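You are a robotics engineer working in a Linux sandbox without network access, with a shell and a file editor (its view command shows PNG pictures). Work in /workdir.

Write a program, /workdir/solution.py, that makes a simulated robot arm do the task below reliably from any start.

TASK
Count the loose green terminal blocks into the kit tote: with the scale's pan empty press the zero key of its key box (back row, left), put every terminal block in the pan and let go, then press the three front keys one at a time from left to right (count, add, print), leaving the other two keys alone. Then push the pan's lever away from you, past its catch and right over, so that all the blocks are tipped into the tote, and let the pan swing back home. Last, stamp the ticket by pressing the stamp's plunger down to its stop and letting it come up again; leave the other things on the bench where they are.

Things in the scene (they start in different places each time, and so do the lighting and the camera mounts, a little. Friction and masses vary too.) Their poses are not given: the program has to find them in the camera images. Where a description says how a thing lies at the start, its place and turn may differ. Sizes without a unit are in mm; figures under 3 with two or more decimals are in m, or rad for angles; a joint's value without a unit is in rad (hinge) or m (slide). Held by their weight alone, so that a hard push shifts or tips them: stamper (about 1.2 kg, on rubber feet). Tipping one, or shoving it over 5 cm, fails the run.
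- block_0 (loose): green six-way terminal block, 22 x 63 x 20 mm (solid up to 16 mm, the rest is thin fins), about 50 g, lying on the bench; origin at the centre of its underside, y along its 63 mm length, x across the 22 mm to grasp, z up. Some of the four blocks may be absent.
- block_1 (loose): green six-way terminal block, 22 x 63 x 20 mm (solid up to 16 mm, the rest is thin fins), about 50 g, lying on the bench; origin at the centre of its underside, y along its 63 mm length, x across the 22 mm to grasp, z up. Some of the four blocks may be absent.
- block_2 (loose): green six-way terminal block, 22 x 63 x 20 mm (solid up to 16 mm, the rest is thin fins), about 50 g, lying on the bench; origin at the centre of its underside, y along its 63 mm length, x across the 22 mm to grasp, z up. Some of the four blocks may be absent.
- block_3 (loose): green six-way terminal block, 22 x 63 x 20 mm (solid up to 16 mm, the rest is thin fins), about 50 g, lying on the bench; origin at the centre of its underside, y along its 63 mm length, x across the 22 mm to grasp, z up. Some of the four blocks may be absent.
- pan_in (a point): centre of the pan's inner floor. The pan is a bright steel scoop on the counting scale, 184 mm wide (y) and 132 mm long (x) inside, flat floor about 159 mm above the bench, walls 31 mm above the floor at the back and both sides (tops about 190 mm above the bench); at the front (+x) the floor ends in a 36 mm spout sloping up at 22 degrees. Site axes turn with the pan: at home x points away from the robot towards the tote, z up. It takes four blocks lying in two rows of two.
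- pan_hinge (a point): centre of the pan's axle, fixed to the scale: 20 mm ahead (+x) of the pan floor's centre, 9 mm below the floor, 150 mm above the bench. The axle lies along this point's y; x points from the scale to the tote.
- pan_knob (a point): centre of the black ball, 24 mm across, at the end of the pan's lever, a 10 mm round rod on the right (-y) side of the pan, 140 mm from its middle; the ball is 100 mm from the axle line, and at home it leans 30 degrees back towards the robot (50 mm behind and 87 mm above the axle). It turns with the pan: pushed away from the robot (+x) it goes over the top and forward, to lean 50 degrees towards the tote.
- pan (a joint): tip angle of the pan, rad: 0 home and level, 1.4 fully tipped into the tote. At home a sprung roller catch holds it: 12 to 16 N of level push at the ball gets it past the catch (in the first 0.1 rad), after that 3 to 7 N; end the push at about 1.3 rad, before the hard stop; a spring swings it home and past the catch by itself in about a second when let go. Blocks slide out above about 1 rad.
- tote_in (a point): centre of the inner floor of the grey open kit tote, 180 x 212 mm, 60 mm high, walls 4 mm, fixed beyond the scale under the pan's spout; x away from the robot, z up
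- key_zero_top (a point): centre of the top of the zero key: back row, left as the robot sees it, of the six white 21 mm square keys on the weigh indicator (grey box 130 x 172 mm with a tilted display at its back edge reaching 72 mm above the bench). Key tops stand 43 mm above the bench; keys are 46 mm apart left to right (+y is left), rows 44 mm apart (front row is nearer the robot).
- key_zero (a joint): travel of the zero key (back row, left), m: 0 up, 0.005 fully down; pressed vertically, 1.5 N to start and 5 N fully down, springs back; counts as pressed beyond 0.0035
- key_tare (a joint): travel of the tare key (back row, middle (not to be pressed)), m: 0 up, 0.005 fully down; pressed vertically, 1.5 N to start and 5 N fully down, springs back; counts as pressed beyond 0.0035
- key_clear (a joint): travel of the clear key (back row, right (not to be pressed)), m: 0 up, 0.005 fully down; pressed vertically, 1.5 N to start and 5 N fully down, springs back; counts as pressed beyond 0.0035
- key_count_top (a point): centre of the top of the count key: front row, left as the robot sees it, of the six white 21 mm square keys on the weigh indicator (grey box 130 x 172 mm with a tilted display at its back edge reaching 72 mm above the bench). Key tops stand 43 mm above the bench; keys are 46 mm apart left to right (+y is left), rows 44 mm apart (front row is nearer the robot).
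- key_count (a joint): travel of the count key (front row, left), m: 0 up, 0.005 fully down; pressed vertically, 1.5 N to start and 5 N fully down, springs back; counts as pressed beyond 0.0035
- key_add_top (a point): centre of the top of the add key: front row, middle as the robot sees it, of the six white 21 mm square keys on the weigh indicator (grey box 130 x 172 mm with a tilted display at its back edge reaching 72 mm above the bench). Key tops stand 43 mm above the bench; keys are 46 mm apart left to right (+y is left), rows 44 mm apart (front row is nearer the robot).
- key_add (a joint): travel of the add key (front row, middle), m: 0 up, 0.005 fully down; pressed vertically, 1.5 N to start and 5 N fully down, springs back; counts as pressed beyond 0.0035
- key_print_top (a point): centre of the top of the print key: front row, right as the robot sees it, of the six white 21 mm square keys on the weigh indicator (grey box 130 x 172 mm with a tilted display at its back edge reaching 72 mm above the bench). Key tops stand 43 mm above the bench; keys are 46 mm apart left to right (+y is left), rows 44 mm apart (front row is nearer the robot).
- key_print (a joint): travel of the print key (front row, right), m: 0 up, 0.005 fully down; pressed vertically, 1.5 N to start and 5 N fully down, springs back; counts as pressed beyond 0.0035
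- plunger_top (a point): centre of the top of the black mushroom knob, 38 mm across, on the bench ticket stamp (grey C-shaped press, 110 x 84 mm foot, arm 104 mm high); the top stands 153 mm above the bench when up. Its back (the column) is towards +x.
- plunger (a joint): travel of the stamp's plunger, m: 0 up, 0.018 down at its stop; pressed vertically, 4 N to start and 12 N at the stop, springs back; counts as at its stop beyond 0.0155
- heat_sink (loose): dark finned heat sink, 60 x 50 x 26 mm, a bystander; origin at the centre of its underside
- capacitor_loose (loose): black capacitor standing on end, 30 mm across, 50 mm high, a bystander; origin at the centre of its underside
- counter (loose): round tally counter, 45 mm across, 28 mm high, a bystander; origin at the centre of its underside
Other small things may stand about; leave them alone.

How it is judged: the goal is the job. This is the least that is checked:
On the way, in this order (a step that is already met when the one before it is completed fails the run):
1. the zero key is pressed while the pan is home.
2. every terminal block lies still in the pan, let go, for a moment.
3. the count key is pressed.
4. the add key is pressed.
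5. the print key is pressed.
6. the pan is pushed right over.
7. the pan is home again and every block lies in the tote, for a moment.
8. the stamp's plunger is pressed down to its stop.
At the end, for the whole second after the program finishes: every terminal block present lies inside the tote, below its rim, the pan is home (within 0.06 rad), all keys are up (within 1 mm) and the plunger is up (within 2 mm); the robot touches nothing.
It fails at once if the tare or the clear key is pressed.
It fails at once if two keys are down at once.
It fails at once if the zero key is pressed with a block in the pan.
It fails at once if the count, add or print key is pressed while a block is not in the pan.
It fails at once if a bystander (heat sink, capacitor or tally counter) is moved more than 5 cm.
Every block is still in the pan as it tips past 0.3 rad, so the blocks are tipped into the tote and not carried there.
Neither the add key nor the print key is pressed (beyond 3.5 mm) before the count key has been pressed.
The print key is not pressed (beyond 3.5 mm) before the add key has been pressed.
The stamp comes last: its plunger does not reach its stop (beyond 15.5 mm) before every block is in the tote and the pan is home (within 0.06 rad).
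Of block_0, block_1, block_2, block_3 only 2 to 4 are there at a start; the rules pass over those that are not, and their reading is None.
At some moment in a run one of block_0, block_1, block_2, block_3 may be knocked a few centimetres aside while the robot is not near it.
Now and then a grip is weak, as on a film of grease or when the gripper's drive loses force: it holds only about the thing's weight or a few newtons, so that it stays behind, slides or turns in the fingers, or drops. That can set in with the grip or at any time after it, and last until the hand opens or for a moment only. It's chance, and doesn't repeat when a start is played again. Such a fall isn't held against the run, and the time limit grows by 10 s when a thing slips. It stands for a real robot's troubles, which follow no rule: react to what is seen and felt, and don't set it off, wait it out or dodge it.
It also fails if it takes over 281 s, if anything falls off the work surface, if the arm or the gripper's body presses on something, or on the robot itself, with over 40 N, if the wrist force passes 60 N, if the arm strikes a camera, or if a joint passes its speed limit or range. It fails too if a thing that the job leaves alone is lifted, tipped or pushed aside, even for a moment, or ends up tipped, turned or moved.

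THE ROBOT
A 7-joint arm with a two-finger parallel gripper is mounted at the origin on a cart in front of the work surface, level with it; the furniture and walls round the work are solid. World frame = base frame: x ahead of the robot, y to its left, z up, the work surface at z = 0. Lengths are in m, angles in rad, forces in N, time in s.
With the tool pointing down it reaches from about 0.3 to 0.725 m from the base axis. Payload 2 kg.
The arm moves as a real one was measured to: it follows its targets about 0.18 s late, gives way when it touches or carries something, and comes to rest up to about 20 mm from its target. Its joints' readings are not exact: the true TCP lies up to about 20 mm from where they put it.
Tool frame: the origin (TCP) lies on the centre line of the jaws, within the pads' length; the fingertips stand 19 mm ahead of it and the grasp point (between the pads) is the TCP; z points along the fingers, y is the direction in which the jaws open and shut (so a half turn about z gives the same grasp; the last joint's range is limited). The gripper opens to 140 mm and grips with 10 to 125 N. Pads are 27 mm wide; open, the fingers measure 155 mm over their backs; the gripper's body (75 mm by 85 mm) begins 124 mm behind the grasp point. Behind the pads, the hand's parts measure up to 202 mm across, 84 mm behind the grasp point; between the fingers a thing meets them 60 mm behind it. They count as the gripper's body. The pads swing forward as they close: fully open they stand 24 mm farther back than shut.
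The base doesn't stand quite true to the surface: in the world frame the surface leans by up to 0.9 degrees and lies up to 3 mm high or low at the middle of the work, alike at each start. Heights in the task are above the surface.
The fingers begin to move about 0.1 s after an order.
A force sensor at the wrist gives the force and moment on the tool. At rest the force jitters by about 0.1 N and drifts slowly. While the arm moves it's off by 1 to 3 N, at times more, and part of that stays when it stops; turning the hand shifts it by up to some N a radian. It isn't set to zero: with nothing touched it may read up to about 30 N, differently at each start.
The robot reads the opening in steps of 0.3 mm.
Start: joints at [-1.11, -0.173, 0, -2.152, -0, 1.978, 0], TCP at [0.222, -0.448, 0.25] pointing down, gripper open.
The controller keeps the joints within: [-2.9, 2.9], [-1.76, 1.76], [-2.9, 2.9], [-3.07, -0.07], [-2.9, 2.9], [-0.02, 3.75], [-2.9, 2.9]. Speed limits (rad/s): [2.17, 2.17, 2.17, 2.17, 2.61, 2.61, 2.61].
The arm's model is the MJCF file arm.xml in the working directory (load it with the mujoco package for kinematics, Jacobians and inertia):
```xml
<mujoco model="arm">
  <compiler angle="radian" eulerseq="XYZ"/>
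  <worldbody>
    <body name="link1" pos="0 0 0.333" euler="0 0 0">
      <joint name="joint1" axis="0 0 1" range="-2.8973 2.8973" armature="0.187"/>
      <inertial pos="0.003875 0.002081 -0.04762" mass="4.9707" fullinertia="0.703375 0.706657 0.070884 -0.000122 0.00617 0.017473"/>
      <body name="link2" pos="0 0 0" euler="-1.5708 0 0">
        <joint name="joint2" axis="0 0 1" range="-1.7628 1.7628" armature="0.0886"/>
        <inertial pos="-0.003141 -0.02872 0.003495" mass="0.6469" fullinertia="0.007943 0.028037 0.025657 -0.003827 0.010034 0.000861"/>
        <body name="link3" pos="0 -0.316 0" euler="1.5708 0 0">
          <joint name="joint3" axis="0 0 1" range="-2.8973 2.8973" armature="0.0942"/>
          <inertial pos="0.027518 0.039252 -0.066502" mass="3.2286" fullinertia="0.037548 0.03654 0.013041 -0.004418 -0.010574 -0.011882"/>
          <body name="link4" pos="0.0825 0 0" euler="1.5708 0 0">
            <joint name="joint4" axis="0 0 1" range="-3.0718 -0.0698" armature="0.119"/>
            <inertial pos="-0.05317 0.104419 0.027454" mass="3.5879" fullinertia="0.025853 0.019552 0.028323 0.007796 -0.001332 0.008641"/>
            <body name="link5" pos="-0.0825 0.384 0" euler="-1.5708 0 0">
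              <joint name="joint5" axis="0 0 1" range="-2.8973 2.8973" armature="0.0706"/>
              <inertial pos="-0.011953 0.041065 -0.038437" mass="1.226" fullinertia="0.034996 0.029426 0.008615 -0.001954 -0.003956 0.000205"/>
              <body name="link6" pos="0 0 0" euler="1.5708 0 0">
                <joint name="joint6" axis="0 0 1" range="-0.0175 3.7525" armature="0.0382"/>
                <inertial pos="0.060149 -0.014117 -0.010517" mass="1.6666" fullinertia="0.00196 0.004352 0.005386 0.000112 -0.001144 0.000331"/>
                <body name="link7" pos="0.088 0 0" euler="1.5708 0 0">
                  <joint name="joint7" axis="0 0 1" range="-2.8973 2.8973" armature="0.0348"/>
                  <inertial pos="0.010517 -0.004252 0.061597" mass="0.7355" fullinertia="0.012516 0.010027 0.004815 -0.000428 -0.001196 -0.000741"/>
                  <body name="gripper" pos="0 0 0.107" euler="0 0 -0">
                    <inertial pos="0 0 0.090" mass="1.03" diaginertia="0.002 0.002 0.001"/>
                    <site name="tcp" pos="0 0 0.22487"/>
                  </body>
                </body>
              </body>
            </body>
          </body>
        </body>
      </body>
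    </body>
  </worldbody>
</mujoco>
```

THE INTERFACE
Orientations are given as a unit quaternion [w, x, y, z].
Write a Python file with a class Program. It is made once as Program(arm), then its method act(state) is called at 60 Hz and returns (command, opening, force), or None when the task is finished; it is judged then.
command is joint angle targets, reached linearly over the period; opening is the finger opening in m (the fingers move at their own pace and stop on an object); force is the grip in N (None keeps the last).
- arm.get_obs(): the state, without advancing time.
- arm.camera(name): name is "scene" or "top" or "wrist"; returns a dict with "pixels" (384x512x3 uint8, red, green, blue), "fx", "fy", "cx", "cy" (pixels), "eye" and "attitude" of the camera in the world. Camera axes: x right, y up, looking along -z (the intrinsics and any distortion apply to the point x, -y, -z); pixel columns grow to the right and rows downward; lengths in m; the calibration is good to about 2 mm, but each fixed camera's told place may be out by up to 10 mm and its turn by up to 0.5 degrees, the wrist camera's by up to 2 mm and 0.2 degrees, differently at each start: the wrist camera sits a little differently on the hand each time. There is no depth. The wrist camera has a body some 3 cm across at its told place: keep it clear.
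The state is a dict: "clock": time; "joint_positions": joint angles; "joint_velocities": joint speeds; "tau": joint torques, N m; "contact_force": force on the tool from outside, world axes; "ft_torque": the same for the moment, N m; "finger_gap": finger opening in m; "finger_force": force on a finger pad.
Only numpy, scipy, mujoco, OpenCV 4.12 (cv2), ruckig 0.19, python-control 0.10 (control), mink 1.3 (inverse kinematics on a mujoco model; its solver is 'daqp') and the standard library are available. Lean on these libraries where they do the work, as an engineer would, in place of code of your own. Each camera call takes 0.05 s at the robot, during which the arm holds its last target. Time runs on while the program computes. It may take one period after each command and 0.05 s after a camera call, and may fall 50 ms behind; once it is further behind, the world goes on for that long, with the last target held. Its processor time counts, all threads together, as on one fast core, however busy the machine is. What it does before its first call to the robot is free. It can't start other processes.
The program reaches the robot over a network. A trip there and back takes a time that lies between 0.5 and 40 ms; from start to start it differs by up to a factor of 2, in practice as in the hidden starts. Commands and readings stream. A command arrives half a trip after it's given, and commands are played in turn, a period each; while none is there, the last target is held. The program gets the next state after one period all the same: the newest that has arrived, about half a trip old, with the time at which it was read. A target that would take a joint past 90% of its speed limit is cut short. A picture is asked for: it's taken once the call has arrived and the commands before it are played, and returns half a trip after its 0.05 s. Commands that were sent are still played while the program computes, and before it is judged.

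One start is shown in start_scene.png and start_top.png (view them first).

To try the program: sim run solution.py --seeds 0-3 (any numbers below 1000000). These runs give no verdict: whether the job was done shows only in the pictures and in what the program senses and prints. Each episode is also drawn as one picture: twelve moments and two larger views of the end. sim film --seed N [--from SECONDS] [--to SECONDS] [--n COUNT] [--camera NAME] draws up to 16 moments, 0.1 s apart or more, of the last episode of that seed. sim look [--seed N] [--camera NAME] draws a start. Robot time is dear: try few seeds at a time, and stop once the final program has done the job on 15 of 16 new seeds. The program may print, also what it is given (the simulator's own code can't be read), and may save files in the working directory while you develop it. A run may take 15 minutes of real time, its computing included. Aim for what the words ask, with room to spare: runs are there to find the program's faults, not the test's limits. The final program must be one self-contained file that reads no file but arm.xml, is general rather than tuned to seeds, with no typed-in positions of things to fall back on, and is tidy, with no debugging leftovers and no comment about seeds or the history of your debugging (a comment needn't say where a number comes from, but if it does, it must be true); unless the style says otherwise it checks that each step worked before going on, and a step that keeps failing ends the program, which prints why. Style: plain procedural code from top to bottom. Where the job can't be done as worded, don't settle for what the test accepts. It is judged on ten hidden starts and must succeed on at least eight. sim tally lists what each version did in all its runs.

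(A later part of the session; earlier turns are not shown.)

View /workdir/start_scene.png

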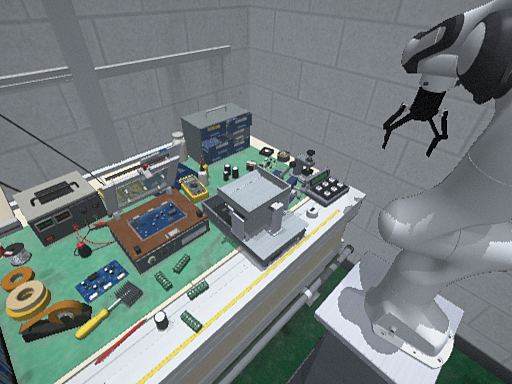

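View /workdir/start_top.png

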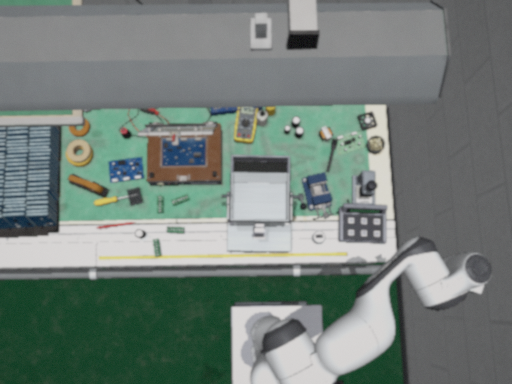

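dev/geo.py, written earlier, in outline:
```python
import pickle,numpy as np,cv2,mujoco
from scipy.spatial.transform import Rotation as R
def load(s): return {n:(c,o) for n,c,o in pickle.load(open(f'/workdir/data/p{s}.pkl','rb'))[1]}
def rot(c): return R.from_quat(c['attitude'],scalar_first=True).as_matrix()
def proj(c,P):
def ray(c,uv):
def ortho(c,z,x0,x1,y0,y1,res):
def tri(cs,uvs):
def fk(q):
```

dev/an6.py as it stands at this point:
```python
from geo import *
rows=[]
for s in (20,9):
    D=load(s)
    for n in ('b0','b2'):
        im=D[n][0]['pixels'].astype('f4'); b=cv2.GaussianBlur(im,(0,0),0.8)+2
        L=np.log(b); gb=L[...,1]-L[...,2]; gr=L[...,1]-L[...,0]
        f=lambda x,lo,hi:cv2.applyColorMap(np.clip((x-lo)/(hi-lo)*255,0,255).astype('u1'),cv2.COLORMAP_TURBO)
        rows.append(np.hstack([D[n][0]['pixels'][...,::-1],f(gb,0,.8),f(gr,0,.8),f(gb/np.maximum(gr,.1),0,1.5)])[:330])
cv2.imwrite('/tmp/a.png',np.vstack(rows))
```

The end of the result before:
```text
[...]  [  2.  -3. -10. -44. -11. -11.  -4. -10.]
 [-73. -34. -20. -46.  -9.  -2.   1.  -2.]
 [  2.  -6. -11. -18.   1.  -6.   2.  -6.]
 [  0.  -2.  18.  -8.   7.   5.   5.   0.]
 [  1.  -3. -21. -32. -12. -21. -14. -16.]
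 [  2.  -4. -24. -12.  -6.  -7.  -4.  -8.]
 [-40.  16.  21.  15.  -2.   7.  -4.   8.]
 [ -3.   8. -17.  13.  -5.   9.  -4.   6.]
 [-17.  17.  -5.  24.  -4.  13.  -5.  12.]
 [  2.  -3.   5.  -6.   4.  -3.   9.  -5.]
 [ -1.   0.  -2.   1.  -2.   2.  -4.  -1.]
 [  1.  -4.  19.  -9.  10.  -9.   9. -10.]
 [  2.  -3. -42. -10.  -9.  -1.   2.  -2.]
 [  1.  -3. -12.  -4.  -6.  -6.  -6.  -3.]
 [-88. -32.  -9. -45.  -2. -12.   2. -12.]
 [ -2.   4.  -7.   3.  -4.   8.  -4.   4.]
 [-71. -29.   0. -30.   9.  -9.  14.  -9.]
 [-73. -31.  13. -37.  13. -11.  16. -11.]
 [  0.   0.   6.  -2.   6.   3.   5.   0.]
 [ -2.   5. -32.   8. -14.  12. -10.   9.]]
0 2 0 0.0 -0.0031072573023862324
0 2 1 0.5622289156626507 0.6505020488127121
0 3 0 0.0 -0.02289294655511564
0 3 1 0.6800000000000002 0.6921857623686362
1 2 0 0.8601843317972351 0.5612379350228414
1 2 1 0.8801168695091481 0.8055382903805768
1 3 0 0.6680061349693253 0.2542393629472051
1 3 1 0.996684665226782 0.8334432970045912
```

```bash
cd /workdir && cat > solution.py <<'E'
"""Count terminal blocks on the scale, tip them into the tote and stamp the ticket.

The top camera gives the rough layout. Each thing is then measured from close by with the wrist
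camera, so that most of the arm's position error cancels, and the last millimetres are done by touch.

Functions that move the arm are generators that yield one command per period; job() is the sequence.
A pose is [x, y, z, yaw, roll, pitch] of the TCP, pointing down at zero roll and pitch. Pitch turns
about the jaws' direction and roll about the level line across it. Units are m, rad, N and s.
"""
import itertools
from collections import deque
from types import SimpleNamespace

import cv2
import mink
import mujoco
import numpy as np
import ruckig
from scipy.optimize import least_squares
from scipy.spatial import cKDTree
from scipy.spatial.transform import Rotation

DT = 1 / 60
UP = np.array([0.0, 0.0, 1.0])
TRIES = 3

# The robot.
TIP = 0.019                     # shut fingertips ahead of the TCP
PAD = 0.0075                    # thickness of a pad
OPEN = 0.14
GRIP = 50.0
CAMERA = np.array([-0.069, 0.025, -0.204])      # wrist camera in the tool frame
STICTION = np.array([3, 9, 6, 10, 6, 10, 11]) * 1e-3    # lead of the target that starts a joint
TRAVEL_Z = 0.31                 # TCP height that clears the lever, the tallest thing in the way
LOOK_Z = 0.25                   # TCP height that clears everything but the lever
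LOOK_REACH = 0.68               # radius that leaves the elbow well bent at these heights
BENCH_X = (0.31, 0.62)          # strip of the bench that is searched for blocks
FAST, SLOW, CREEP = 0.25, 0.08, 0.02

# The things. The scale's frame has its origin on the bench under the middle of the pan's floor.
BLOCK = np.array([0.063, 0.022, 0.020])
SCREW_PITCH, SCREW_Z = 0.0102, 0.017
PAN_Z, RIM_Z = 0.159, 0.190
HINGE = np.array([0.020, -0.140, 0.150])        # axle, in the lever's plane
LEVER, LEVER_HOME, BALL_RADIUS = 0.100, np.radians(-30), 0.012
BALL = HINGE + LEVER * np.array([np.sin(LEVER_HOME), 0, np.cos(LEVER_HOME)])
TIPPED = 1.3
KEY_Z, KEY_TRAVEL = 0.043, 0.005
KEYS = {"zero": (0.022, 0.046), "tare": (0.022, 0.0), "clear": (0.022, -0.046),
        "count": (-0.022, 0.046), "add": (-0.022, 0.0), "print": (-0.022, -0.046)}
KNOB_Z, KNOB_RADIUS, KNOB_DOME, KNOB_TRAVEL = 0.153, 0.019, 0.008, 0.018
# Boxes as (x from, x to, y from, y to, height) in the scale's frame.
SCALE_BOXES = [(-0.165, 0.190, -0.126, 0.126, 0.070),   # base and tote
               (-0.070, 0.040, -0.120, 0.120, 0.168),   # brackets
               (0.005, 0.035, -0.135, 0.135, 0.165),    # axle
               (-0.075, 0.105, -0.102, 0.102, 0.196),   # pan
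               (-0.112, -0.070, -0.022, 0.022, 0.210)]  # catch
PAN_BOXES = [(-0.120, -0.066, -0.100, 0.100, RIM_Z), (-0.070, 0.100, 0.092, 0.120, RIM_Z),
             (-0.070, 0.100, -0.120, -0.092, RIM_Z), (0.070, 0.100, -0.100, 0.100, PAN_Z + 0.013)]
SLOTS = [(-0.028, -0.042), (0.026, -0.042), (-0.028, 0.042), (0.026, 0.042)]

robot = SimpleNamespace()


class Failure(Exception):
    """The job cannot go on; the message says why."""


# ---------------------------------------------------------------- geometry

def turn(yaw):
    return Rotation.from_euler("z", yaw).as_matrix()


def attitude(yaw, roll=0.0, pitch=0.0):
    return Rotation.from_euler("ZXY", [yaw, roll, pitch]).as_matrix() @ np.diag([1.0, -1.0, -1.0])


def pose(point, yaw, roll=0.0, pitch=0.0):
    return np.r_[point, yaw, roll, pitch]


def frame(origin, yaw):
    return SimpleNamespace(origin=np.array(origin, float), yaw=yaw)


def to_world(thing, points):
    return thing.origin + np.asarray(points) @ turn(thing.yaw).T


def to_local(thing, points):
    return (np.asarray(points) - thing.origin) @ turn(thing.yaw)


def at_height(point, z):
    return np.r_[point[:2], z]


def half_turns(angle):
    """The angle, less whole half turns, within a quarter turn of zero."""
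    return (angle + np.pi / 2) % np.pi - np.pi / 2


def tip_length(opening):
    """How far the fingertips stand ahead of the TCP: they swing back on links as they open."""
    return TIP - 0.1 + np.sqrt(0.1 ** 2 - (opening / 2 - 0.005) ** 2)


# ---------------------------------------------------------------- motion

def connect(arm):
    cv2.setNumThreads(1)
    robot.arm = arm
    robot.model = mujoco.MjModel.from_xml_path("arm.xml")
    robot.data = mujoco.MjData(robot.model)
    robot.joints = mink.Configuration(robot.model)
    robot.limits = [mink.ConfigurationLimit(robot.model)]
    robot.tcp_task = mink.FrameTask("tcp", "site", position_cost=1.0, orientation_cost=0.5)
    robot.posture_task = mink.PostureTask(robot.model, cost=[0, 0, 0.02, 0, 0.005, 0, 0])
    robot.posture_task.set_target(np.zeros(7))
    robot.planner = ruckig.Ruckig(6, DT)
    robot.plan, robot.step = ruckig.InputParameter(6), ruckig.OutputParameter(6)
    robot.plan.synchronization = ruckig.Synchronization.Phase
    robot.trim = np.zeros(7)
    robot.forces = deque(maxlen=12)
    robot.opening = OPEN


def start_from_rest():
    joints = np.array(robot.state["joint_positions"])
    robot.joints.update(joints)
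    robot.trail = deque([joints] * 9, maxlen=9)
    robot.pose = measured_pose()
    robot.plan.current_position = robot.pose


def measured_pose():
    robot.data.qpos[:] = robot.state["joint_positions"]
    mujoco.mj_kinematics(robot.model, robot.data)
    matrix = robot.data.site_xmat[0].reshape(3, 3) @ np.diag([1.0, -1.0, -1.0])
    return np.r_[robot.data.site_xpos[0], Rotation.from_matrix(matrix).as_euler("ZXY")]


def force(samples=3):
    return np.mean(list(robot.forces)[-samples:], axis=0)


def tick():
    """Follow robot.pose for one period, making up for the arm's lag, friction and sag."""
    target = mink.SO3.from_matrix(attitude(*robot.pose[3:]))
    robot.tcp_task.set_target(mink.SE3.from_rotation_and_translation(target, robot.pose[:3]))
    for _ in range(2):
        change = mink.solve_ik(robot.joints, [robot.tcp_task, robot.posture_task], 1.0, "daqp",
                               damping=1e-4, limits=robot.limits)
        robot.joints.integrate_inplace(change, 1.0)
    trail = robot.trail
    trail.append(robot.joints.q.copy())
    speed = (trail[-1] - trail[-2]) / DT
    acceleration = (trail[-1] - 2 * trail[-2] + trail[-3]) / DT ** 2
    # The arm is compared with where it was sent seven periods ago, which is its dead time.
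    error = trail[1] - robot.state["joint_positions"]
    speed_error = (trail[1] - trail[0]) / DT - robot.state["joint_velocities"]
    robot.trim = np.clip(robot.trim + 3.0 * DT * error, -0.06, 0.06)
    ahead = 0.11 * speed + 0.015 * acceleration + STICTION * np.tanh(speed / 0.025)
    yield trail[-1] + ahead + 0.7 * error + 0.06 * speed_error + robot.trim, robot.opening, GRIP


def wait(seconds):
    for _ in range(round(seconds / DT)):
        yield from tick()


def settle(tolerance=0.0015):
    """Wait until the arm is at rest at its target, or as near as it gets in a second and a half."""
    yield from wait(0.3)
    for _ in range(round(1.2 / DT)):
        near = np.linalg.norm(measured_pose()[:3] - robot.pose[:3]) < tolerance
        if near and np.abs(robot.state["joint_velocities"]).max() < 0.015:
            return
        yield from tick()


def glide(target, speed, stop=None):
    """Move in a straight line. Returns True, still moving, as soon as stop() is true."""
    robot.plan.target_position = target
    robot.plan.max_velocity = [speed] * 3 + [1.3, 0.5, 0.5]
    robot.plan.max_acceleration = [0.6] * 3 + [3.0, 1.2, 1.2]
    robot.plan.max_jerk = [3.0] * 3 + [15.0, 6.0, 6.0]
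    result = ruckig.Result.Working
    while result == ruckig.Result.Working:
        if stop and stop():
            return True
        result = robot.planner.update(robot.plan, robot.step)
        robot.step.pass_to_input(robot.plan)
        robot.pose = np.array(robot.step.new_position)
        yield from tick()
    return False


def move(target, speed=FAST, limit=18.0):
    """Move until the force has changed by the limit. Returns the pose of that touch, or None."""
    before = force(12)
    if not (yield from glide(target, speed, lambda: np.linalg.norm(force() - before) > limit)):
        return None
    touch = np.r_[measured_pose()[:3], robot.pose[3:]]
    yield from glide(touch, max(speed, SLOW))
    return touch


def travel(target, speed=FAST):
    """Move through what should be free space."""
    if (yield from move(target, speed)) is not None:
        raise Failure(f"the hand ran into something at {robot.pose[:3].round(3)}")


def rise(z):
    """Go straight up to the height, if below it."""
    if robot.pose[2] < z - 0.001:
        yield from glide(np.r_[robot.pose[:2], z, robot.pose[3:]], FAST)


def set_fingers(opening):
    """Order an opening and wait until the fingers have stopped."""
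    robot.opening = opening
    yield from wait(0.2)
    for _ in range(15):
        gap = robot.state["finger_gap"]
        yield from wait(0.1)
        if abs(robot.state["finger_gap"] - gap) < 0.0005:
            return


def look_at(point, yaw, z, via=0.0):
    """Take a wrist picture from over the point, with the fingers open, travelling at via or higher."""
    tcp = at_height(point - attitude(yaw) @ CAMERA, z)
    tcp[:2] *= min(1.0, LOOK_REACH / np.hypot(*tcp[:2]))
    level = max(z, via)
    yield from rise(level)
    robot.opening = OPEN
    yield from travel(pose(at_height(tcp, level), yaw))
    yield from travel(pose(tcp, yaw))
    yield from settle(0.01)
    return picture("wrist")


# ---------------------------------------------------------------- vision

def picture(name):
    """A camera's picture, averaged over two frames against noise."""
    first, second = robot.arm.camera(name), robot.arm.camera(name)
    pixels = (first["pixels"].astype(np.float32) + second["pixels"]) / 2
    lens = np.array([[first["fx"], 0, first["cx"]], [0, first["fy"], first["cy"]], [0, 0, 1]])
    axes = Rotation.from_quat(first["attitude"], scalar_first=True).as_matrix() * [1, -1, -1]
    return SimpleNamespace(pixels=pixels, eye=np.array(first["eye"]), projection=lens @ axes.T)


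def flatten(shot, centre, half, cell, yaw=0.0):
    """The picture redrawn on the level plane through centre: rows go along x and columns along y."""
    rows, columns = (2 * round(h / cell) + 1 for h in half)
    corner = frame(centre - turn(yaw) @ [rows // 2 * cell, columns // 2 * cell, 0], yaw)
    plane = np.c_[turn(yaw)[:, 1] * cell, turn(yaw)[:, 0] * cell, corner.origin - shot.eye]
    pixels = cv2.warpPerspective(shot.pixels, shot.projection @ plane, (columns, rows),
                                 flags=cv2.INTER_LINEAR | cv2.WARP_INVERSE_MAP)
    return SimpleNamespace(pixels=pixels, corner=corner, cell=cell,
                           light=np.log(pixels.max(axis=2) + 8))


def point_of(view, index):
    index = np.asarray(index, float)
    return to_world(view.corner, np.concatenate([index, 0 * index[..., :1]], axis=-1) * view.cell)


def all_points(view):
    return point_of(view, np.stack(np.indices(view.light.shape), axis=-1))


def stencil(radius, cell, yaw=0.0):
    """Coordinates, along and across the yaw, of the cells of a square template."""
    n = round(radius / cell)
    x, y = np.mgrid[-n:n + 1, -n:n + 1].astype(np.float32) * cell
    c, s = float(np.cos(yaw)), float(np.sin(yaw))
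    return c * x + s * y, c * y - s * x


def soft(depth, cell):
    """The share of a cell that is inside an outline, given how deep inside its middle lies."""
    return np.clip(depth / cell + 0.5, 0, 1).astype(np.float32)


def rectangle(u, v, length, width, cell):
    return soft(np.minimum(length / 2 - abs(u), width / 2 - abs(v)), cell)


def mean_under(image, mask):
    return cv2.filter2D(image, -1, mask / mask.sum(), borderType=cv2.BORDER_REPLICATE)


def correlate(image, template):
    n = len(template) // 2
    padded = cv2.copyMakeBorder(image, n, n, n, n, cv2.BORDER_REPLICATE)
    return cv2.matchTemplate(padded, template, cv2.TM_CCOEFF_NORMED)


def peak(score):
    return np.array(np.unravel_index(score.argmax(), score.shape))


def best_match(view, draw, radius, yaws):
    """The score and the frame at which the template draw(u, v, cell) fits the view best."""
    scores = [correlate(view.light, draw(*stencil(radius, view.cell, yaw), view.cell)) for yaw in yaws]
    best = int(np.argmax([score.max() for score in scores]))
    return scores[best].max(), frame(point_of(view, peak(scores[best])), yaws[best])


def draw_key(u, v, cell):
    return rectangle(u, v, 0.020, 0.020, cell) - 0.4 * rectangle(u, v, 0.011, 0.011, cell)


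def draw_keys(u, v, cell):
    return sum(draw_key(u - x, v - y, cell) for x, y in KEYS.values())


def disc_score(view, radius):
    """How much darker a disc is than the darker half of its surroundings, everywhere in the view."""
    u, v = stencil(1.6 * radius, view.cell)
    distance, bearing = np.hypot(u, v), np.arctan2(v, u)
    ring = soft(0.2 * radius - abs(distance - 1.35 * radius), view.cell)
    sectors = [mean_under(view.light, ring * (np.cos(bearing - b) > 0.92)) for b in np.arange(8) * np.pi / 4]
    inside = mean_under(view.light, soft(0.85 * radius - distance, view.cell))
    return np.sort(sectors, axis=0)[:4].mean(axis=0) - inside


def find_layout(shot):
    """Rough frames of the scale and the keys, and the places where the stamp's knob may be."""
    middle, half = np.array([0.52, 0.0, 0.0]), (0.24, 0.56)
    score, keys = best_match(flatten(shot, middle + KEY_Z * UP, half, 0.002), draw_keys, 0.056,
                             np.radians(np.arange(-40, 41, 4)))
    if score < 0.45:
        raise Failure("the top camera does not show the key box")

    # The scale shows as a bright pan with the dark inside of the tote just beyond its spout.
    view = flatten(shot, middle + PAN_Z * UP, half, 0.004)
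    u, v = stencil(0.16, view.cell)
    strips = [[mean_under(view.light, rectangle(u - x, v - y, length, 0.06, view.cell))
               for y in (-0.062, 0.0, 0.062)] for x, length in ((0.07, 0.06), (0.125, 0.04))]
    score = np.min(np.subtract(*strips), axis=0)
    if score.max() < 0.3:
        raise Failure("the top camera does not show the scale")
    scale = frame(at_height(point_of(view, peak(score)), 0.0), 0.0)

    view = flatten(shot, middle + KNOB_Z * UP, half, 0.002)
    points, score = all_points(view), disc_score(view, KNOB_RADIUS)
    score[np.hypot(points[..., 0], points[..., 1]) > 0.78] = -1
    score[to_local(scale, points)[..., 1] > -0.2] = -1
    knobs = []
    for _ in range(4):
        knobs.append(point_of(view, peak(score)))
        score[np.linalg.norm(points - knobs[-1], axis=-1) < 0.05] = -1
    return scale, keys, knobs


def rescale(shot, point, factor):
    """The point moved along its line of sight to factor times its distance."""
    return shot.eye + (point - shot.eye) * factor


def find_keys(shot, guess):
    """The frame in the middle of the keys' tops; its height comes from their known spacing."""
    score, keys = best_match(flatten(shot, guess.origin, (0.1, 0.12), 0.001), draw_keys, 0.056,
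                             guess.yaw + np.radians(np.arange(-8, 9, 2)))
    if score < 0.5:
        return None
    seen = []
    for x, y in KEYS.values():
        view = flatten(shot, to_world(keys, [x, y, 0]), (0.013, 0.013), 0.00025, keys.yaw)
        seen.append(best_match(view, draw_key, 0.008, [0.0])[1].origin[:2] @ [1, 1j])
    model = np.array(list(KEYS.values())) @ [1, 1j]
    factor, middle = np.polyfit(model, seen, 1)
    if abs(factor * model + middle - seen).max() > 0.002:
        return None
    origin = np.array([middle.real, middle.imag, keys.origin[2]])
    return frame(rescale(shot, origin, 1 / abs(factor)), np.angle(factor))


def find_black_disc(shot, guess, radius):
    """The centre of a black ball or knob near the guess; its height comes from its known size."""
    view = flatten(shot, guess, (0.06, 0.06), 0.001)
    centre = point_of(view, peak(disc_score(view, radius)))
    bearings = np.linspace(0, 2 * np.pi, 72, endpoint=False)
    rays = np.c_[np.cos(bearings), np.sin(bearings)]
    radii = np.linspace(0.75, 1.25, 61) * radius
    for _ in range(2):
        view = flatten(shot, centre, (1.4 * radius, 1.4 * radius), 0.00025)
        spots = (rays[:, None] * radii[:, None] / view.cell + len(view.light) // 2).astype(np.float32)
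        profiles = cv2.remap(view.pixels.max(axis=2), spots[..., 1], spots[..., 0], cv2.INTER_LINEAR)
        slopes = np.gradient(cv2.GaussianBlur(profiles, (9, 1), 0), axis=1)
        edge = rays * radii[slopes.argmax(axis=1), None]
        fit = least_squares(lambda c: np.linalg.norm(edge - c[:2], axis=1) - c[2], [0, 0, radius],
                            loss="cauchy", f_scale=0.0003)
        centre = rescale(shot, centre + np.r_[fit.x[:2], 0], radius / fit.x[2])
    if np.mean(abs(fit.fun) < 0.0007) < 0.55 or abs(centre[2] - guess[2]) > 0.035:
        return None
    return centre


def scale_from(ball, yaw):
    return frame(ball - turn(yaw) @ BALL, yaw)


def find_scale_yaw(shot, ball):
    """The yaw at which the pan's long straight edges line up best with the rows and columns."""
    def sharpness(yaw):
        centre = to_world(scale_from(ball, yaw), [0.015, 0, RIM_Z])
        light = flatten(shot, centre, (0.09, 0.1), 0.001, yaw).light
        return sum(np.sum(np.diff(light.mean(axis=axis)) ** 2) for axis in (0, 1))
    return max(np.radians(np.arange(-12, 12.1, 0.25)), key=sharpness)


def colours(view):
    """Log ratios of green to red and to blue, which shadows leave unchanged."""
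    red, green, blue = cv2.split(np.log(view.pixels + 2))
    return green - red, green - blue


def find_blocks(shot, centre, half, cell=0.0015, yaws=np.radians(np.arange(-90, 90, 6))):
    """Frames (x along the block) of the blocks that lie on the level plane through centre."""
    view = flatten(shot, centre + SCREW_Z * UP, np.add(half, 0.035), cell)
    green, yellow = colours(view)
    green = np.clip(green, 0, 0.45)
    scores = []
    for yaw in yaws:
        u, v = stencil(0.034, cell, yaw)
        screws = [soft(0.0028 - np.hypot(u - k * SCREW_PITCH, v), cell) for k in np.arange(6) - 2.5]
        rails = [mean_under(green, rectangle(u, v - side, 0.058, 0.004, cell)) for side in (-0.0075, 0.0075)]
        heads = [mean_under(green, screws[k] + screws[k + 1]) for k in (0, 2, 4)]
        scores.append(np.min(rails, axis=0) - np.max(heads, axis=0) / 2 - np.mean(heads, axis=0) / 2)
    score, which, points = np.max(scores, axis=0), np.argmax(scores, axis=0), all_points(view)
    score[np.any(abs(points - centre)[..., :2] > half, axis=-1)] = 0
    blocks = []
    while score.max() > 0.08:
        index = peak(score)
        block = frame(point_of(view, index) - SCREW_Z * UP, yaws[which[tuple(index)]])
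        block.score = score.max()
        blocks.append(block)
        score[np.all(abs(to_local(block, points)[..., :2]) < (0.042, 0.017), axis=-1)] = 0
    return blocks


def green_blobs(shot, scale, centre, half):
    """The cells of each green patch in a rectangle of the scale's frame."""
    view = flatten(shot, to_world(scale, centre), half, 0.001, scale.yaw)
    green, yellow = colours(view)
    mask = (cv2.blur(np.minimum(green, yellow), (3, 3)) > 0.11) & (view.pixels[..., 1] > 22)
    mask = cv2.morphologyEx(mask.astype(np.uint8), cv2.MORPH_CLOSE, np.ones((7, 7)))
    mask = cv2.morphologyEx(mask, cv2.MORPH_OPEN, np.ones((9, 9)))
    count, labels = cv2.connectedComponents(mask)
    blobs = [point_of(view, np.argwhere(labels == k)) for k in range(1, count)]
    return [blob for blob in blobs if len(blob) > 250]


def dark_things(shot, block):
    """Points round the block that are too dark for the bench in shadow, and not the green mat."""
    view = flatten(shot, block.origin + 0.01 * UP, (0.075, 0.075), 0.001)
    green, _ = colours(view)
    white = np.percentile(shot.pixels.max(axis=2), 95)
    mask = (view.pixels.max(axis=2) < 0.38 * white) & (cv2.blur(green, (3, 3)) < 0.2)
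    mask = cv2.morphologyEx(mask.astype(np.uint8), cv2.MORPH_CLOSE, np.ones((5, 5)))
    mask = cv2.morphologyEx(mask, cv2.MORPH_OPEN, np.ones((13, 13)))
    points = point_of(view, np.argwhere(mask))
    return points[np.any(abs(to_local(block, points)[:, :2]) > BLOCK[:2] / 2, axis=1)]


# ---------------------------------------------------------------- clearance

def hand_points(opening):
    """Points on the outline of the hand and its camera, in the tool frame."""
    tip, side = tip_length(opening), opening / 2
    profile = np.array([(0.0135, side + PAD, tip), (0.0135, side + PAD, tip - 0.062),
                        (0.019, side + 0.032, tip - 0.075), (0.020, max(0.060, side + 0.03), -0.122),
                        (0.038, max(0.064, side + 0.02), -0.124), (0.043, 0.064, -0.170), (0.045, 0.045, -0.225)])
    edge = np.concatenate([np.linspace(a, b, 5) for a, b in zip(profile, profile[1:])])
    sides = [edge * (x, y, 1) for x in (-1, 0, 1) for y in (-1, 1)] + [edge[20:] * (x, 0, 1) for x in (-1, 1)]
    pads = [(x, y * side, tip) for x in (-0.0135, 0, 0.0135) for y in (-1, 1)]
    camera = CAMERA + 0.025 * np.array(list(itertools.product((-1, 1), repeat=3)))
    return np.concatenate(sides + [pads, camera])


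def box_clearance(points, thing, boxes):
    """The least distance of the points from boxes that stand on the thing's frame; negative inside."""
    x, y, z = to_local(thing, points).T[:, :, None]
    x0, x1, y0, y1, height = np.transpose(boxes)
    out = np.array([np.maximum(x0 - x, x - x1), np.maximum(y0 - y, y - y1), z - height])
    return (np.linalg.norm(np.maximum(out, 0), axis=0) + np.minimum(out.max(axis=0), 0)).min()


def footprint(block):
    x, y = np.meshgrid(np.linspace(-0.5, 0.5, 22), np.linspace(-0.5, 0.5, 8))
    return to_world(block, np.c_[x.ravel(), y.ravel(), 0 * x.ravel()] * BLOCK)


def grasp_pose(block, grasp):
    """The pose with the fingertips down on what the block lies on."""
    yaw = half_turns(block.yaw + grasp.quarter * np.pi / 2 - grasp.heading) + grasp.heading
    axes = attitude(yaw, grasp.roll, grasp.pitch)
    tips = block.origin + attitude(yaw) @ [grasp.shift, grasp.offset, 0]
    lift = abs(axes[2, :2]) @ [0.0135, grasp.opening / 2 + PAD]
    return pose(tips - axes[:, 2] * (tip_length(grasp.opening) + lift), yaw, grasp.roll, grasp.pitch)


def plan_grasp(block, scale, clutter):
    """The plainest grasp that keeps the hand clear of the scale and the fingers clear of the clutter."""
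    tree = cKDTree(np.reshape(clutter, (-1, 3))[:, :2])
    options = []
    for quarter, flip, slack, offset, shift, roll, pitch in itertools.product(
            (0, 1), (0, 1), (0.011, 0.007), (0, -0.004, 0.004), (0, -0.008, 0.008, -0.016, 0.016),
            (0, -0.12, 0.12, -0.24, 0.24), (0, -0.14, 0.14, -0.28, 0.28, -0.42, 0.42)):
        if quarter and (roll or abs(shift) > 0.01):
            continue
        cost = (0.002 * quarter + 0.0003 * flip + 0.06 * abs(shift) + 0.05 * abs(offset)
                + 0.006 * abs(roll) + 0.004 * abs(pitch))
        options.append((min(slack - abs(offset), 0.009) - cost, cost, quarter, flip, slack, offset, shift, roll, pitch))
    best = SimpleNamespace(merit=-np.inf)
    for bound, cost, quarter, flip, slack, offset, shift, roll, pitch in sorted(options, reverse=True):
        if bound <= best.merit:
            break
        heading = half_turns(block.yaw + quarter * np.pi / 2 - 0.5) + 0.5
        heading -= flip * np.pi * np.sign(heading)
        if not -1.9 < heading < 2.6:
            continue
        width = BLOCK[1 - quarter]
        grasp = SimpleNamespace(quarter=quarter, heading=heading, width=width, opening=width + 2 * slack,
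                                offset=offset, shift=shift, roll=roll, pitch=pitch)
        target = grasp_pose(block, grasp)
        axes = attitude(*target[3:])
        lean = -axes[:2, 2]
        if lean[1] < 0.5 * np.linalg.norm(lean) - 1e-6:
            continue
        points = target[:3] + hand_points(grasp.opening) @ axes.T
        low = points[points[:, 2] < block.origin[2] + 0.055]
        grasp.clearance = min(bound + cost, tree.query(low[:, :2])[0].min(), box_clearance(points, scale, SCALE_BOXES))
        grasp.merit = grasp.clearance - cost
        if grasp.merit > best.merit:
            best = grasp
    return best


def plan_place(scale, grasp, filled):
    """The pose that lays the held block along the axle, where it and the fingers have room."""
    yaw = scale.yaw + (0.0 if grasp.quarter else np.copysign(np.pi / 2, grasp.heading))
    held = SimpleNamespace(**{**vars(grasp), "heading": yaw, "offset": 0, "roll": 0, "opening": grasp.width + 0.01})
    tree = cKDTree(np.concatenate(filled + [np.empty((0, 3))])[:, :2])
    others = itertools.product(np.arange(-0.044, 0.051, 0.006), np.arange(-0.054, 0.055, 0.006))
    best, best_room = None, 0.0
    for x, y in itertools.chain(SLOTS, others):
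        block = frame(to_world(scale, [x, y, PAN_Z]), scale.yaw + np.pi / 2)
        target = grasp_pose(block, held)
        points = np.r_[target[:3] + hand_points(held.opening) @ attitude(*target[3:]).T, footprint(block)]
        low = points[points[:, 2] < block.origin[2] + 0.03]
        room = min(tree.query(low[:, :2])[0].min(), box_clearance(points, scale, PAN_BOXES))
        if room > 0.006 and (x, y) in SLOTS:
            return target
        if room > best_room:
            best, best_room = target, room
    if best_room < 0.002:
        raise Failure("the pan has no room for the next block")
    return best


# ---------------------------------------------------------------- steps

def backed_off(target, distance):
    """The pose drawn back along the fingers."""
    return np.r_[target[:3] - distance * attitude(*target[3:])[:, 2], target[3:]]


def measure_ball(guess, yaw):
    for attempt in range(TRIES):
        shot = yield from look_at(guess + [0.02 * attempt, 0, 0], yaw + np.pi / 2, TRAVEL_Z)
        ball = find_black_disc(shot, guess, BALL_RADIUS)
        if ball is not None:
            return ball
    raise Failure("the lever's ball is not to be seen at its home")


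def look_at_pan(scale, side=1.0):
    point = to_world(scale, [0.015 + 0.02 * side, 0, 0])
    return (yield from look_at(point, scale.yaw + side * np.pi / 2, TRAVEL_Z))


def pan_contents(shot, scale):
    """The green patches in the pan, and how many blocks they amount to."""
    blobs = green_blobs(shot, scale, [0.017, 0, PAN_Z + 0.012], (0.085, 0.094))
    return blobs, sum(max(1, round(len(blob) / 1550)) for blob in blobs)


def measure_scale(guess):
    ball = yield from measure_ball(to_world(guess, BALL), guess.yaw)
    shot = yield from look_at_pan(scale_from(ball, guess.yaw))
    scale = scale_from(ball, find_scale_yaw(shot, ball))
    if pan_contents(shot, scale)[1]:
        raise Failure("the pan is not empty, so the scale cannot be zeroed")
    return scale


def measure_keys(guess):
    for attempt in range(TRIES):
        point = to_world(guess, [-0.03, 0.03 * attempt, 0])
        keys = find_keys((yield from look_at(point, guess.yaw, LOOK_Z - 0.03, via=TRAVEL_Z)), guess)
        if keys is not None:
            return keys
    raise Failure("the wrist camera does not show the six keys")


def press(top, yaw, stroke, start_force, full_force):
    """Press a button with shut fingers and let it up. Returns how far it went and where it ended."""
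    above = pose(top + (TIP + 0.012) * UP, yaw)
    yield from travel(pose(at_height(top, robot.pose[2]), yaw))
    yield from travel(above)
    yield from settle()
    before, trace = force(12), []

    def bottomed():
        trace.append((measured_pose()[2] - TIP, force()[2] - before[2]))
        return np.linalg.norm(force() - before) > full_force

    stopped = yield from glide(pose(top + (TIP - stroke - 0.02) * UP, yaw), CREEP, bottomed)
    yield from glide(above, SLOW)
    heights, forces = np.transpose(trace)
    free = heights[forces < start_force]
    return (free[-1] - heights[-1], top[2] - heights[-1]) if stopped else (0.0, np.inf)


def press_keys(guess, names):
    keys = yield from measure_keys(guess)
    yield from set_fingers(0.0)
    for name in names:
        for attempt in range(TRIES):
            travelled, depth = yield from press(to_world(keys, [*KEYS[name], 0]), keys.yaw, KEY_TRAVEL, 1.5, 9.0)
            print(f"{name} key: went {travelled * 1000:.1f} mm, ended {depth * 1000:.1f} mm below its top")
            if travelled > 0.002 and abs(depth - KEY_TRAVEL) < 0.008:
                break
            keys = yield from measure_keys(keys)
            yield from set_fingers(0.0)
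        else:
            raise Failure(f"the {name} key does not go down")
    return keys


def survey(scale, bench_z):
    """The blocks on the bench to the left of the scale."""
    blocks = []
    for x, y in ((0.47, 0.20), (0.42, 0.33)):
        point = np.array([x, scale.origin[1] + y, bench_z])
        shot = yield from look_at(point, 0.0, TRAVEL_Z)
        middle = np.array([np.mean(BENCH_X), scale.origin[1] + 0.32, bench_z])
        for block in find_blocks(shot, middle, (np.ptp(BENCH_X) / 2, 0.21)):
            if all(np.linalg.norm(block.origin - other.origin) > 0.018 for other in blocks):
                blocks.append(block)
    return blocks


def nearest(blocks, point):
    return min(blocks, key=lambda block: np.linalg.norm(block.origin - point), default=None)


def holding(grasp):
    return abs(robot.state["finger_gap"] - grasp.width) < 0.006


def pick(guess, scale):
    """Grasp the block near the guess and lift it. Returns the grasp, or None if that did not work."""
    shot = yield from look_at(guess.origin, 0.0, LOOK_Z)
    blocks = find_blocks(shot, guess.origin, (0.09, 0.09))
    block = nearest(blocks, guess.origin)
    if block is None:
        print("the block is no longer there")
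        return None
    clutter = [footprint(other) for other in blocks if other is not block] + [dark_things(shot, block)]
    grasp = plan_grasp(block, scale, np.concatenate(clutter))
    print("grasp", block, grasp)
    if grasp.clearance < 0.002:
        print("the block has no room round it for the fingers")
        return None

    target = grasp_pose(block, grasp)
    high = backed_off(target, LOOK_Z - target[2])
    robot.opening = max(grasp.opening, 0.05)
    yield from travel(high)
    yield from travel(backed_off(target, 0.07))
    yield from settle()
    yaws = block.yaw + np.radians(np.arange(-9, 10, 1.5))
    block = nearest(find_blocks(picture("wrist"), block.origin, (0.012, 0.012), 0.0006, yaws), block.origin)
    print("close", block)
    if block is None:
        print("the block has moved")
        yield from glide(high, FAST)
        return None

    target = grasp_pose(block, grasp)
    robot.opening = grasp.opening
    yield from travel(backed_off(target, 0.04), SLOW)
    yield from settle()
    touch = yield from move(backed_off(target, 0.012), 0.04, 5.0)
    if touch is None:
        touch = yield from move(backed_off(target, -0.02), CREEP, 5.0)
    if touch is None or touch[2] - target[2] > 0.01:
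        print("the fingers did not come down on the bench beside the block")
        yield from glide(high, FAST)
        return None
    grasp.bench_z = block.origin[2] + touch[2] - target[2]
    print("bench", grasp.bench_z)
    swing = tip_length(grasp.width) - tip_length(grasp.opening)
    yield from glide(backed_off(touch, 0.002 + swing), SLOW)
    yield from wait(0.2)
    yield from set_fingers(0.0)
    print("gap", robot.state["finger_gap"])
    if not holding(grasp):
        yield from set_fingers(grasp.opening)
    yield from glide(backed_off(touch, 0.04), SLOW)
    yield from glide(high, FAST)
    if holding(grasp) and robot.opening == 0.0:
        return grasp
    print("the block did not come up with the hand")
    return None


def place(scale, grasp, filled):
    """Carry the held block over the pan's left wall and set it down."""
    target = plan_place(scale, grasp, filled)
    over = np.r_[target[:2], target[2] + 0.075, target[3:]]
    gate = np.r_[to_world(scale, [to_local(scale, over[:3])[0], 0.2, 0])[:2], over[2:]]
    for waypoint in (gate, over):
        yield from travel(waypoint)
        if not holding(grasp):
            print("the block slipped out on the way")
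            return
    yield from settle(0.003)
    touch = yield from move(target + np.r_[0.014 * UP, 0, 0, 0], SLOW, 6.0)
    if touch is None:
        touch = yield from move(target - np.r_[0.02 * UP, 0, 0, 0], CREEP, 4.0)
    if touch is None:
        raise Failure("the pan's floor is not where it was seen")
    print("placed", touch[2] - target[2], robot.state["finger_gap"])
    yield from set_fingers(grasp.width + 0.01)
    yield from glide(touch + np.r_[0.035 * UP, 0, 0, 0], SLOW)


def load_pan(scale):
    """Put every block in the pan. Returns how many there are."""
    bench_z = scale.origin[2]
    waiting = yield from survey(scale, bench_z)
    total, filled, inside, setbacks = len(waiting), [], 0, 0
    print(f"{total} blocks on the bench", waiting)
    while waiting or inside < max(total, 1):
        if setbacks > 2 * TRIES:
            raise Failure(f"only {inside} of {total} blocks could be put in the pan")
        before = inside
        grasp = (yield from pick(waiting.pop(0), scale)) if waiting else None
        if grasp is not None:
            bench_z = grasp.bench_z
            yield from place(scale, grasp, filled)
            shot = yield from look_at_pan(scale, np.copysign(1.0, grasp.heading))
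            filled, inside = pan_contents(shot, scale)
            print("pan", [len(b) for b in filled], inside)
        if inside <= before:
            setbacks += 1
        if inside <= before or not waiting:
            waiting = yield from survey(scale, bench_z)
            waiting = waiting[setbacks % max(len(waiting), 1):] + waiting[:setbacks % max(len(waiting), 1)]
            total = max(total, inside + len(waiting))
    return total


def lever_pose(scale, angle, gap=0.0, aside=0.0):
    """The pose with the back of the shut fingers on the ball when the pan is tipped by the angle."""
    ball = HINGE + LEVER * np.array([np.sin(LEVER_HOME + angle), 0, np.cos(LEVER_HOME + angle)])
    lean = 0.22 * angle         # keeps the fingertips off the rod
    ahead, along = np.array([np.cos(lean), 0, -np.sin(lean)]), np.array([np.sin(lean), 0, np.cos(lean)])
    tcp = ball - (BALL_RADIUS + PAD + gap) * ahead + (TIP - 0.015) * along - [0, aside, 0]
    return pose(to_world(scale, tcp), scale.yaw + np.pi / 2, lean)


def push_lever(scale):
    """Push the lever over and slip off it sideways. Returns whether it was felt all the way."""
    start = lever_pose(scale, 0.0, gap=0.014)
    robot.opening = 0.0
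    yield from travel(np.r_[start[:2], TRAVEL_Z, start[3:]])
    yield from set_fingers(0.0)
    yield from travel(start, SLOW)
    yield from settle()
    before = force(12)
    yield from move(lever_pose(scale, 0.0), CREEP, 30.0)
    for share in np.linspace(0, 1, round(4.5 / DT)):
        if np.linalg.norm(force() - before) > 30.0:
            break
        robot.pose = lever_pose(scale, TIPPED * (1 - np.cos(np.pi * share)) / 2)
        yield from tick()
    robot.plan.current_position = robot.pose
    yield from wait(1.2)
    push = (before - force(12)) @ turn(scale.yaw)[:, 0]
    short = np.linalg.norm(measured_pose()[:3] - lever_pose(scale, TIPPED)[:3])
    print(f"lever: held over with {push:.1f} N, {short * 1000:.1f} mm from the end of the push")
    yield from glide(robot.pose + np.r_[turn(scale.yaw) @ [0, -0.055, 0], 0, 0, 0], 0.12)
    yield from wait(1.0)
    return push > 1.0 and short < 0.006


def tip_pan(scale):
    for _ in range(TRIES):
        scale = scale_from((yield from measure_ball(to_world(scale, BALL), scale.yaw)), scale.yaw)
        pushed = yield from push_lever(scale)
        ball = yield from measure_ball(to_world(scale, BALL), scale.yaw)
        print("home", to_local(scale, ball) - BALL)
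        if abs(to_local(scale, ball)[0] - BALL[0]) > 0.005:
            raise Failure("the pan did not swing back home")
        left = pan_contents((yield from look_at_pan(scale)), scale)[1]
        if pushed and not left:
            return
    raise Failure("the pan does not tip its blocks out")


def check_tote(scale, total):
    shot = yield from look_at(to_world(scale, [0.2, 0, 0]), scale.yaw + np.pi / 2, LOOK_Z + 0.02, via=TRAVEL_Z)
    print("tote", [len(b) for b in green_blobs(shot, scale, [0.11, 0, 0.02], (0.07, 0.1))])


def stamp(guesses):
    for guess in guesses:
        yaw = np.arctan2(guess[1], guess[0]) / 2
        for _ in range(TRIES):
            shot = yield from look_at(guess - [0.03, 0, 0], yaw, LOOK_Z, via=TRAVEL_Z)
            knob = find_black_disc(shot, at_height(guess, KNOB_Z - KNOB_DOME), KNOB_RADIUS)
            if knob is None:
                break
            yield from set_fingers(0.0)
            travelled, depth = yield from press(knob + KNOB_DOME * UP, yaw, KNOB_TRAVEL, 3.0, 19.0)
            print(f"stamp: went {travelled * 1000:.1f} mm, ended {depth * 1000:.1f} mm below its top")
            if travelled > 0.016:
                return
        else:
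            raise Failure("the stamp's plunger does not go down to its stop")
    raise Failure("the stamp's knob is not to be seen")


def job():
    start_from_rest()
    scale, keys, knobs = find_layout(picture("top"))
    scale = yield from measure_scale(scale)
    print(scale, keys, knobs)
    keys = yield from press_keys(keys, ["zero"])
    total = yield from load_pan(scale)
    yield from press_keys(keys, ["count", "add", "print"])
    yield from tip_pan(scale)
    yield from check_tote(scale, total)
    yield from stamp(knobs)
    yield from rise(LOOK_Z)
    yield from wait(0.5)
    print(f"done: {total} blocks counted, tipped into the tote and stamped")


class Program:
    def __init__(self, arm):
        connect(arm)
        self.commands = job()

    def act(self, state):
        robot.state = state
        robot.forces.append(np.array(state["contact_force"]))
        try:
            return next(self.commands, None)
        except Failure as failure:
            print(f"stopped: {failure}")
            return None
E
cat > dev/off.py <<'E'
import sys; sys.path.insert(0,'/workdir')
import solution as S, numpy as np, cv2, pickle, glob, time
from types import SimpleNamespace
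np.set_printoptions(precision=4,suppress=True,linewidth=200)
def shot(c):
    S.robot.arm=SimpleNamespace(camera=lambda n:c); return S.picture('x')
def px(sh,P):
    p=(np.asarray(P)-sh.eye)@sh.projection.T; return p[...,:2]/p[...,2:]
def tile(ims,n):
    ims=ims+[0*ims[0]]*(-len(ims)%n); return np.vstack([np.hstack(ims[i:i+n]) for i in range(0,len(ims),n)])
E
cat > dev/t_top.py <<'E'
from off import *
from geo import load
c0=load(20)['top'][0]; ims=[]
for f in sorted(glob.glob('data/top/*.png'))+[f'pics/look_{i}.png' for i in [1,4,5,6,7,8,9,10,11]]+['start_top.png']:
    im=cv2.imread(f); sh=shot(dict(c0,pixels=im[...,::-1])); t=time.time()
    sc,k,kn=S.find_layout(sh); t=time.time()-t
    a=cv2.resize(im,None,fx=2,fy=2,interpolation=cv2.INTER_CUBIC)
    P=lambda p:tuple((px(sh,p)*2+.5).round().astype(int))
    for xy in S.KEYS.values(): cv2.circle(a,P(S.to_world(k,[*xy,0])),2,(0,0,255),-1)
    cv2.circle(a,P(S.to_world(sc,S.BALL)),8,(0,0,255))
    for i,p in enumerate(kn): cv2.putText(a,str(i),P(p),0,.5,(0,255,255) if i else (0,0,255),2)
    ims.append(a[270:530,520:840])
print(t);cv2.imwrite('/tmp/a.png',tile(ims,6))
E
python dev/t_top.py
```

View /tmp/a.png

```text
0.26627564430236816
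```

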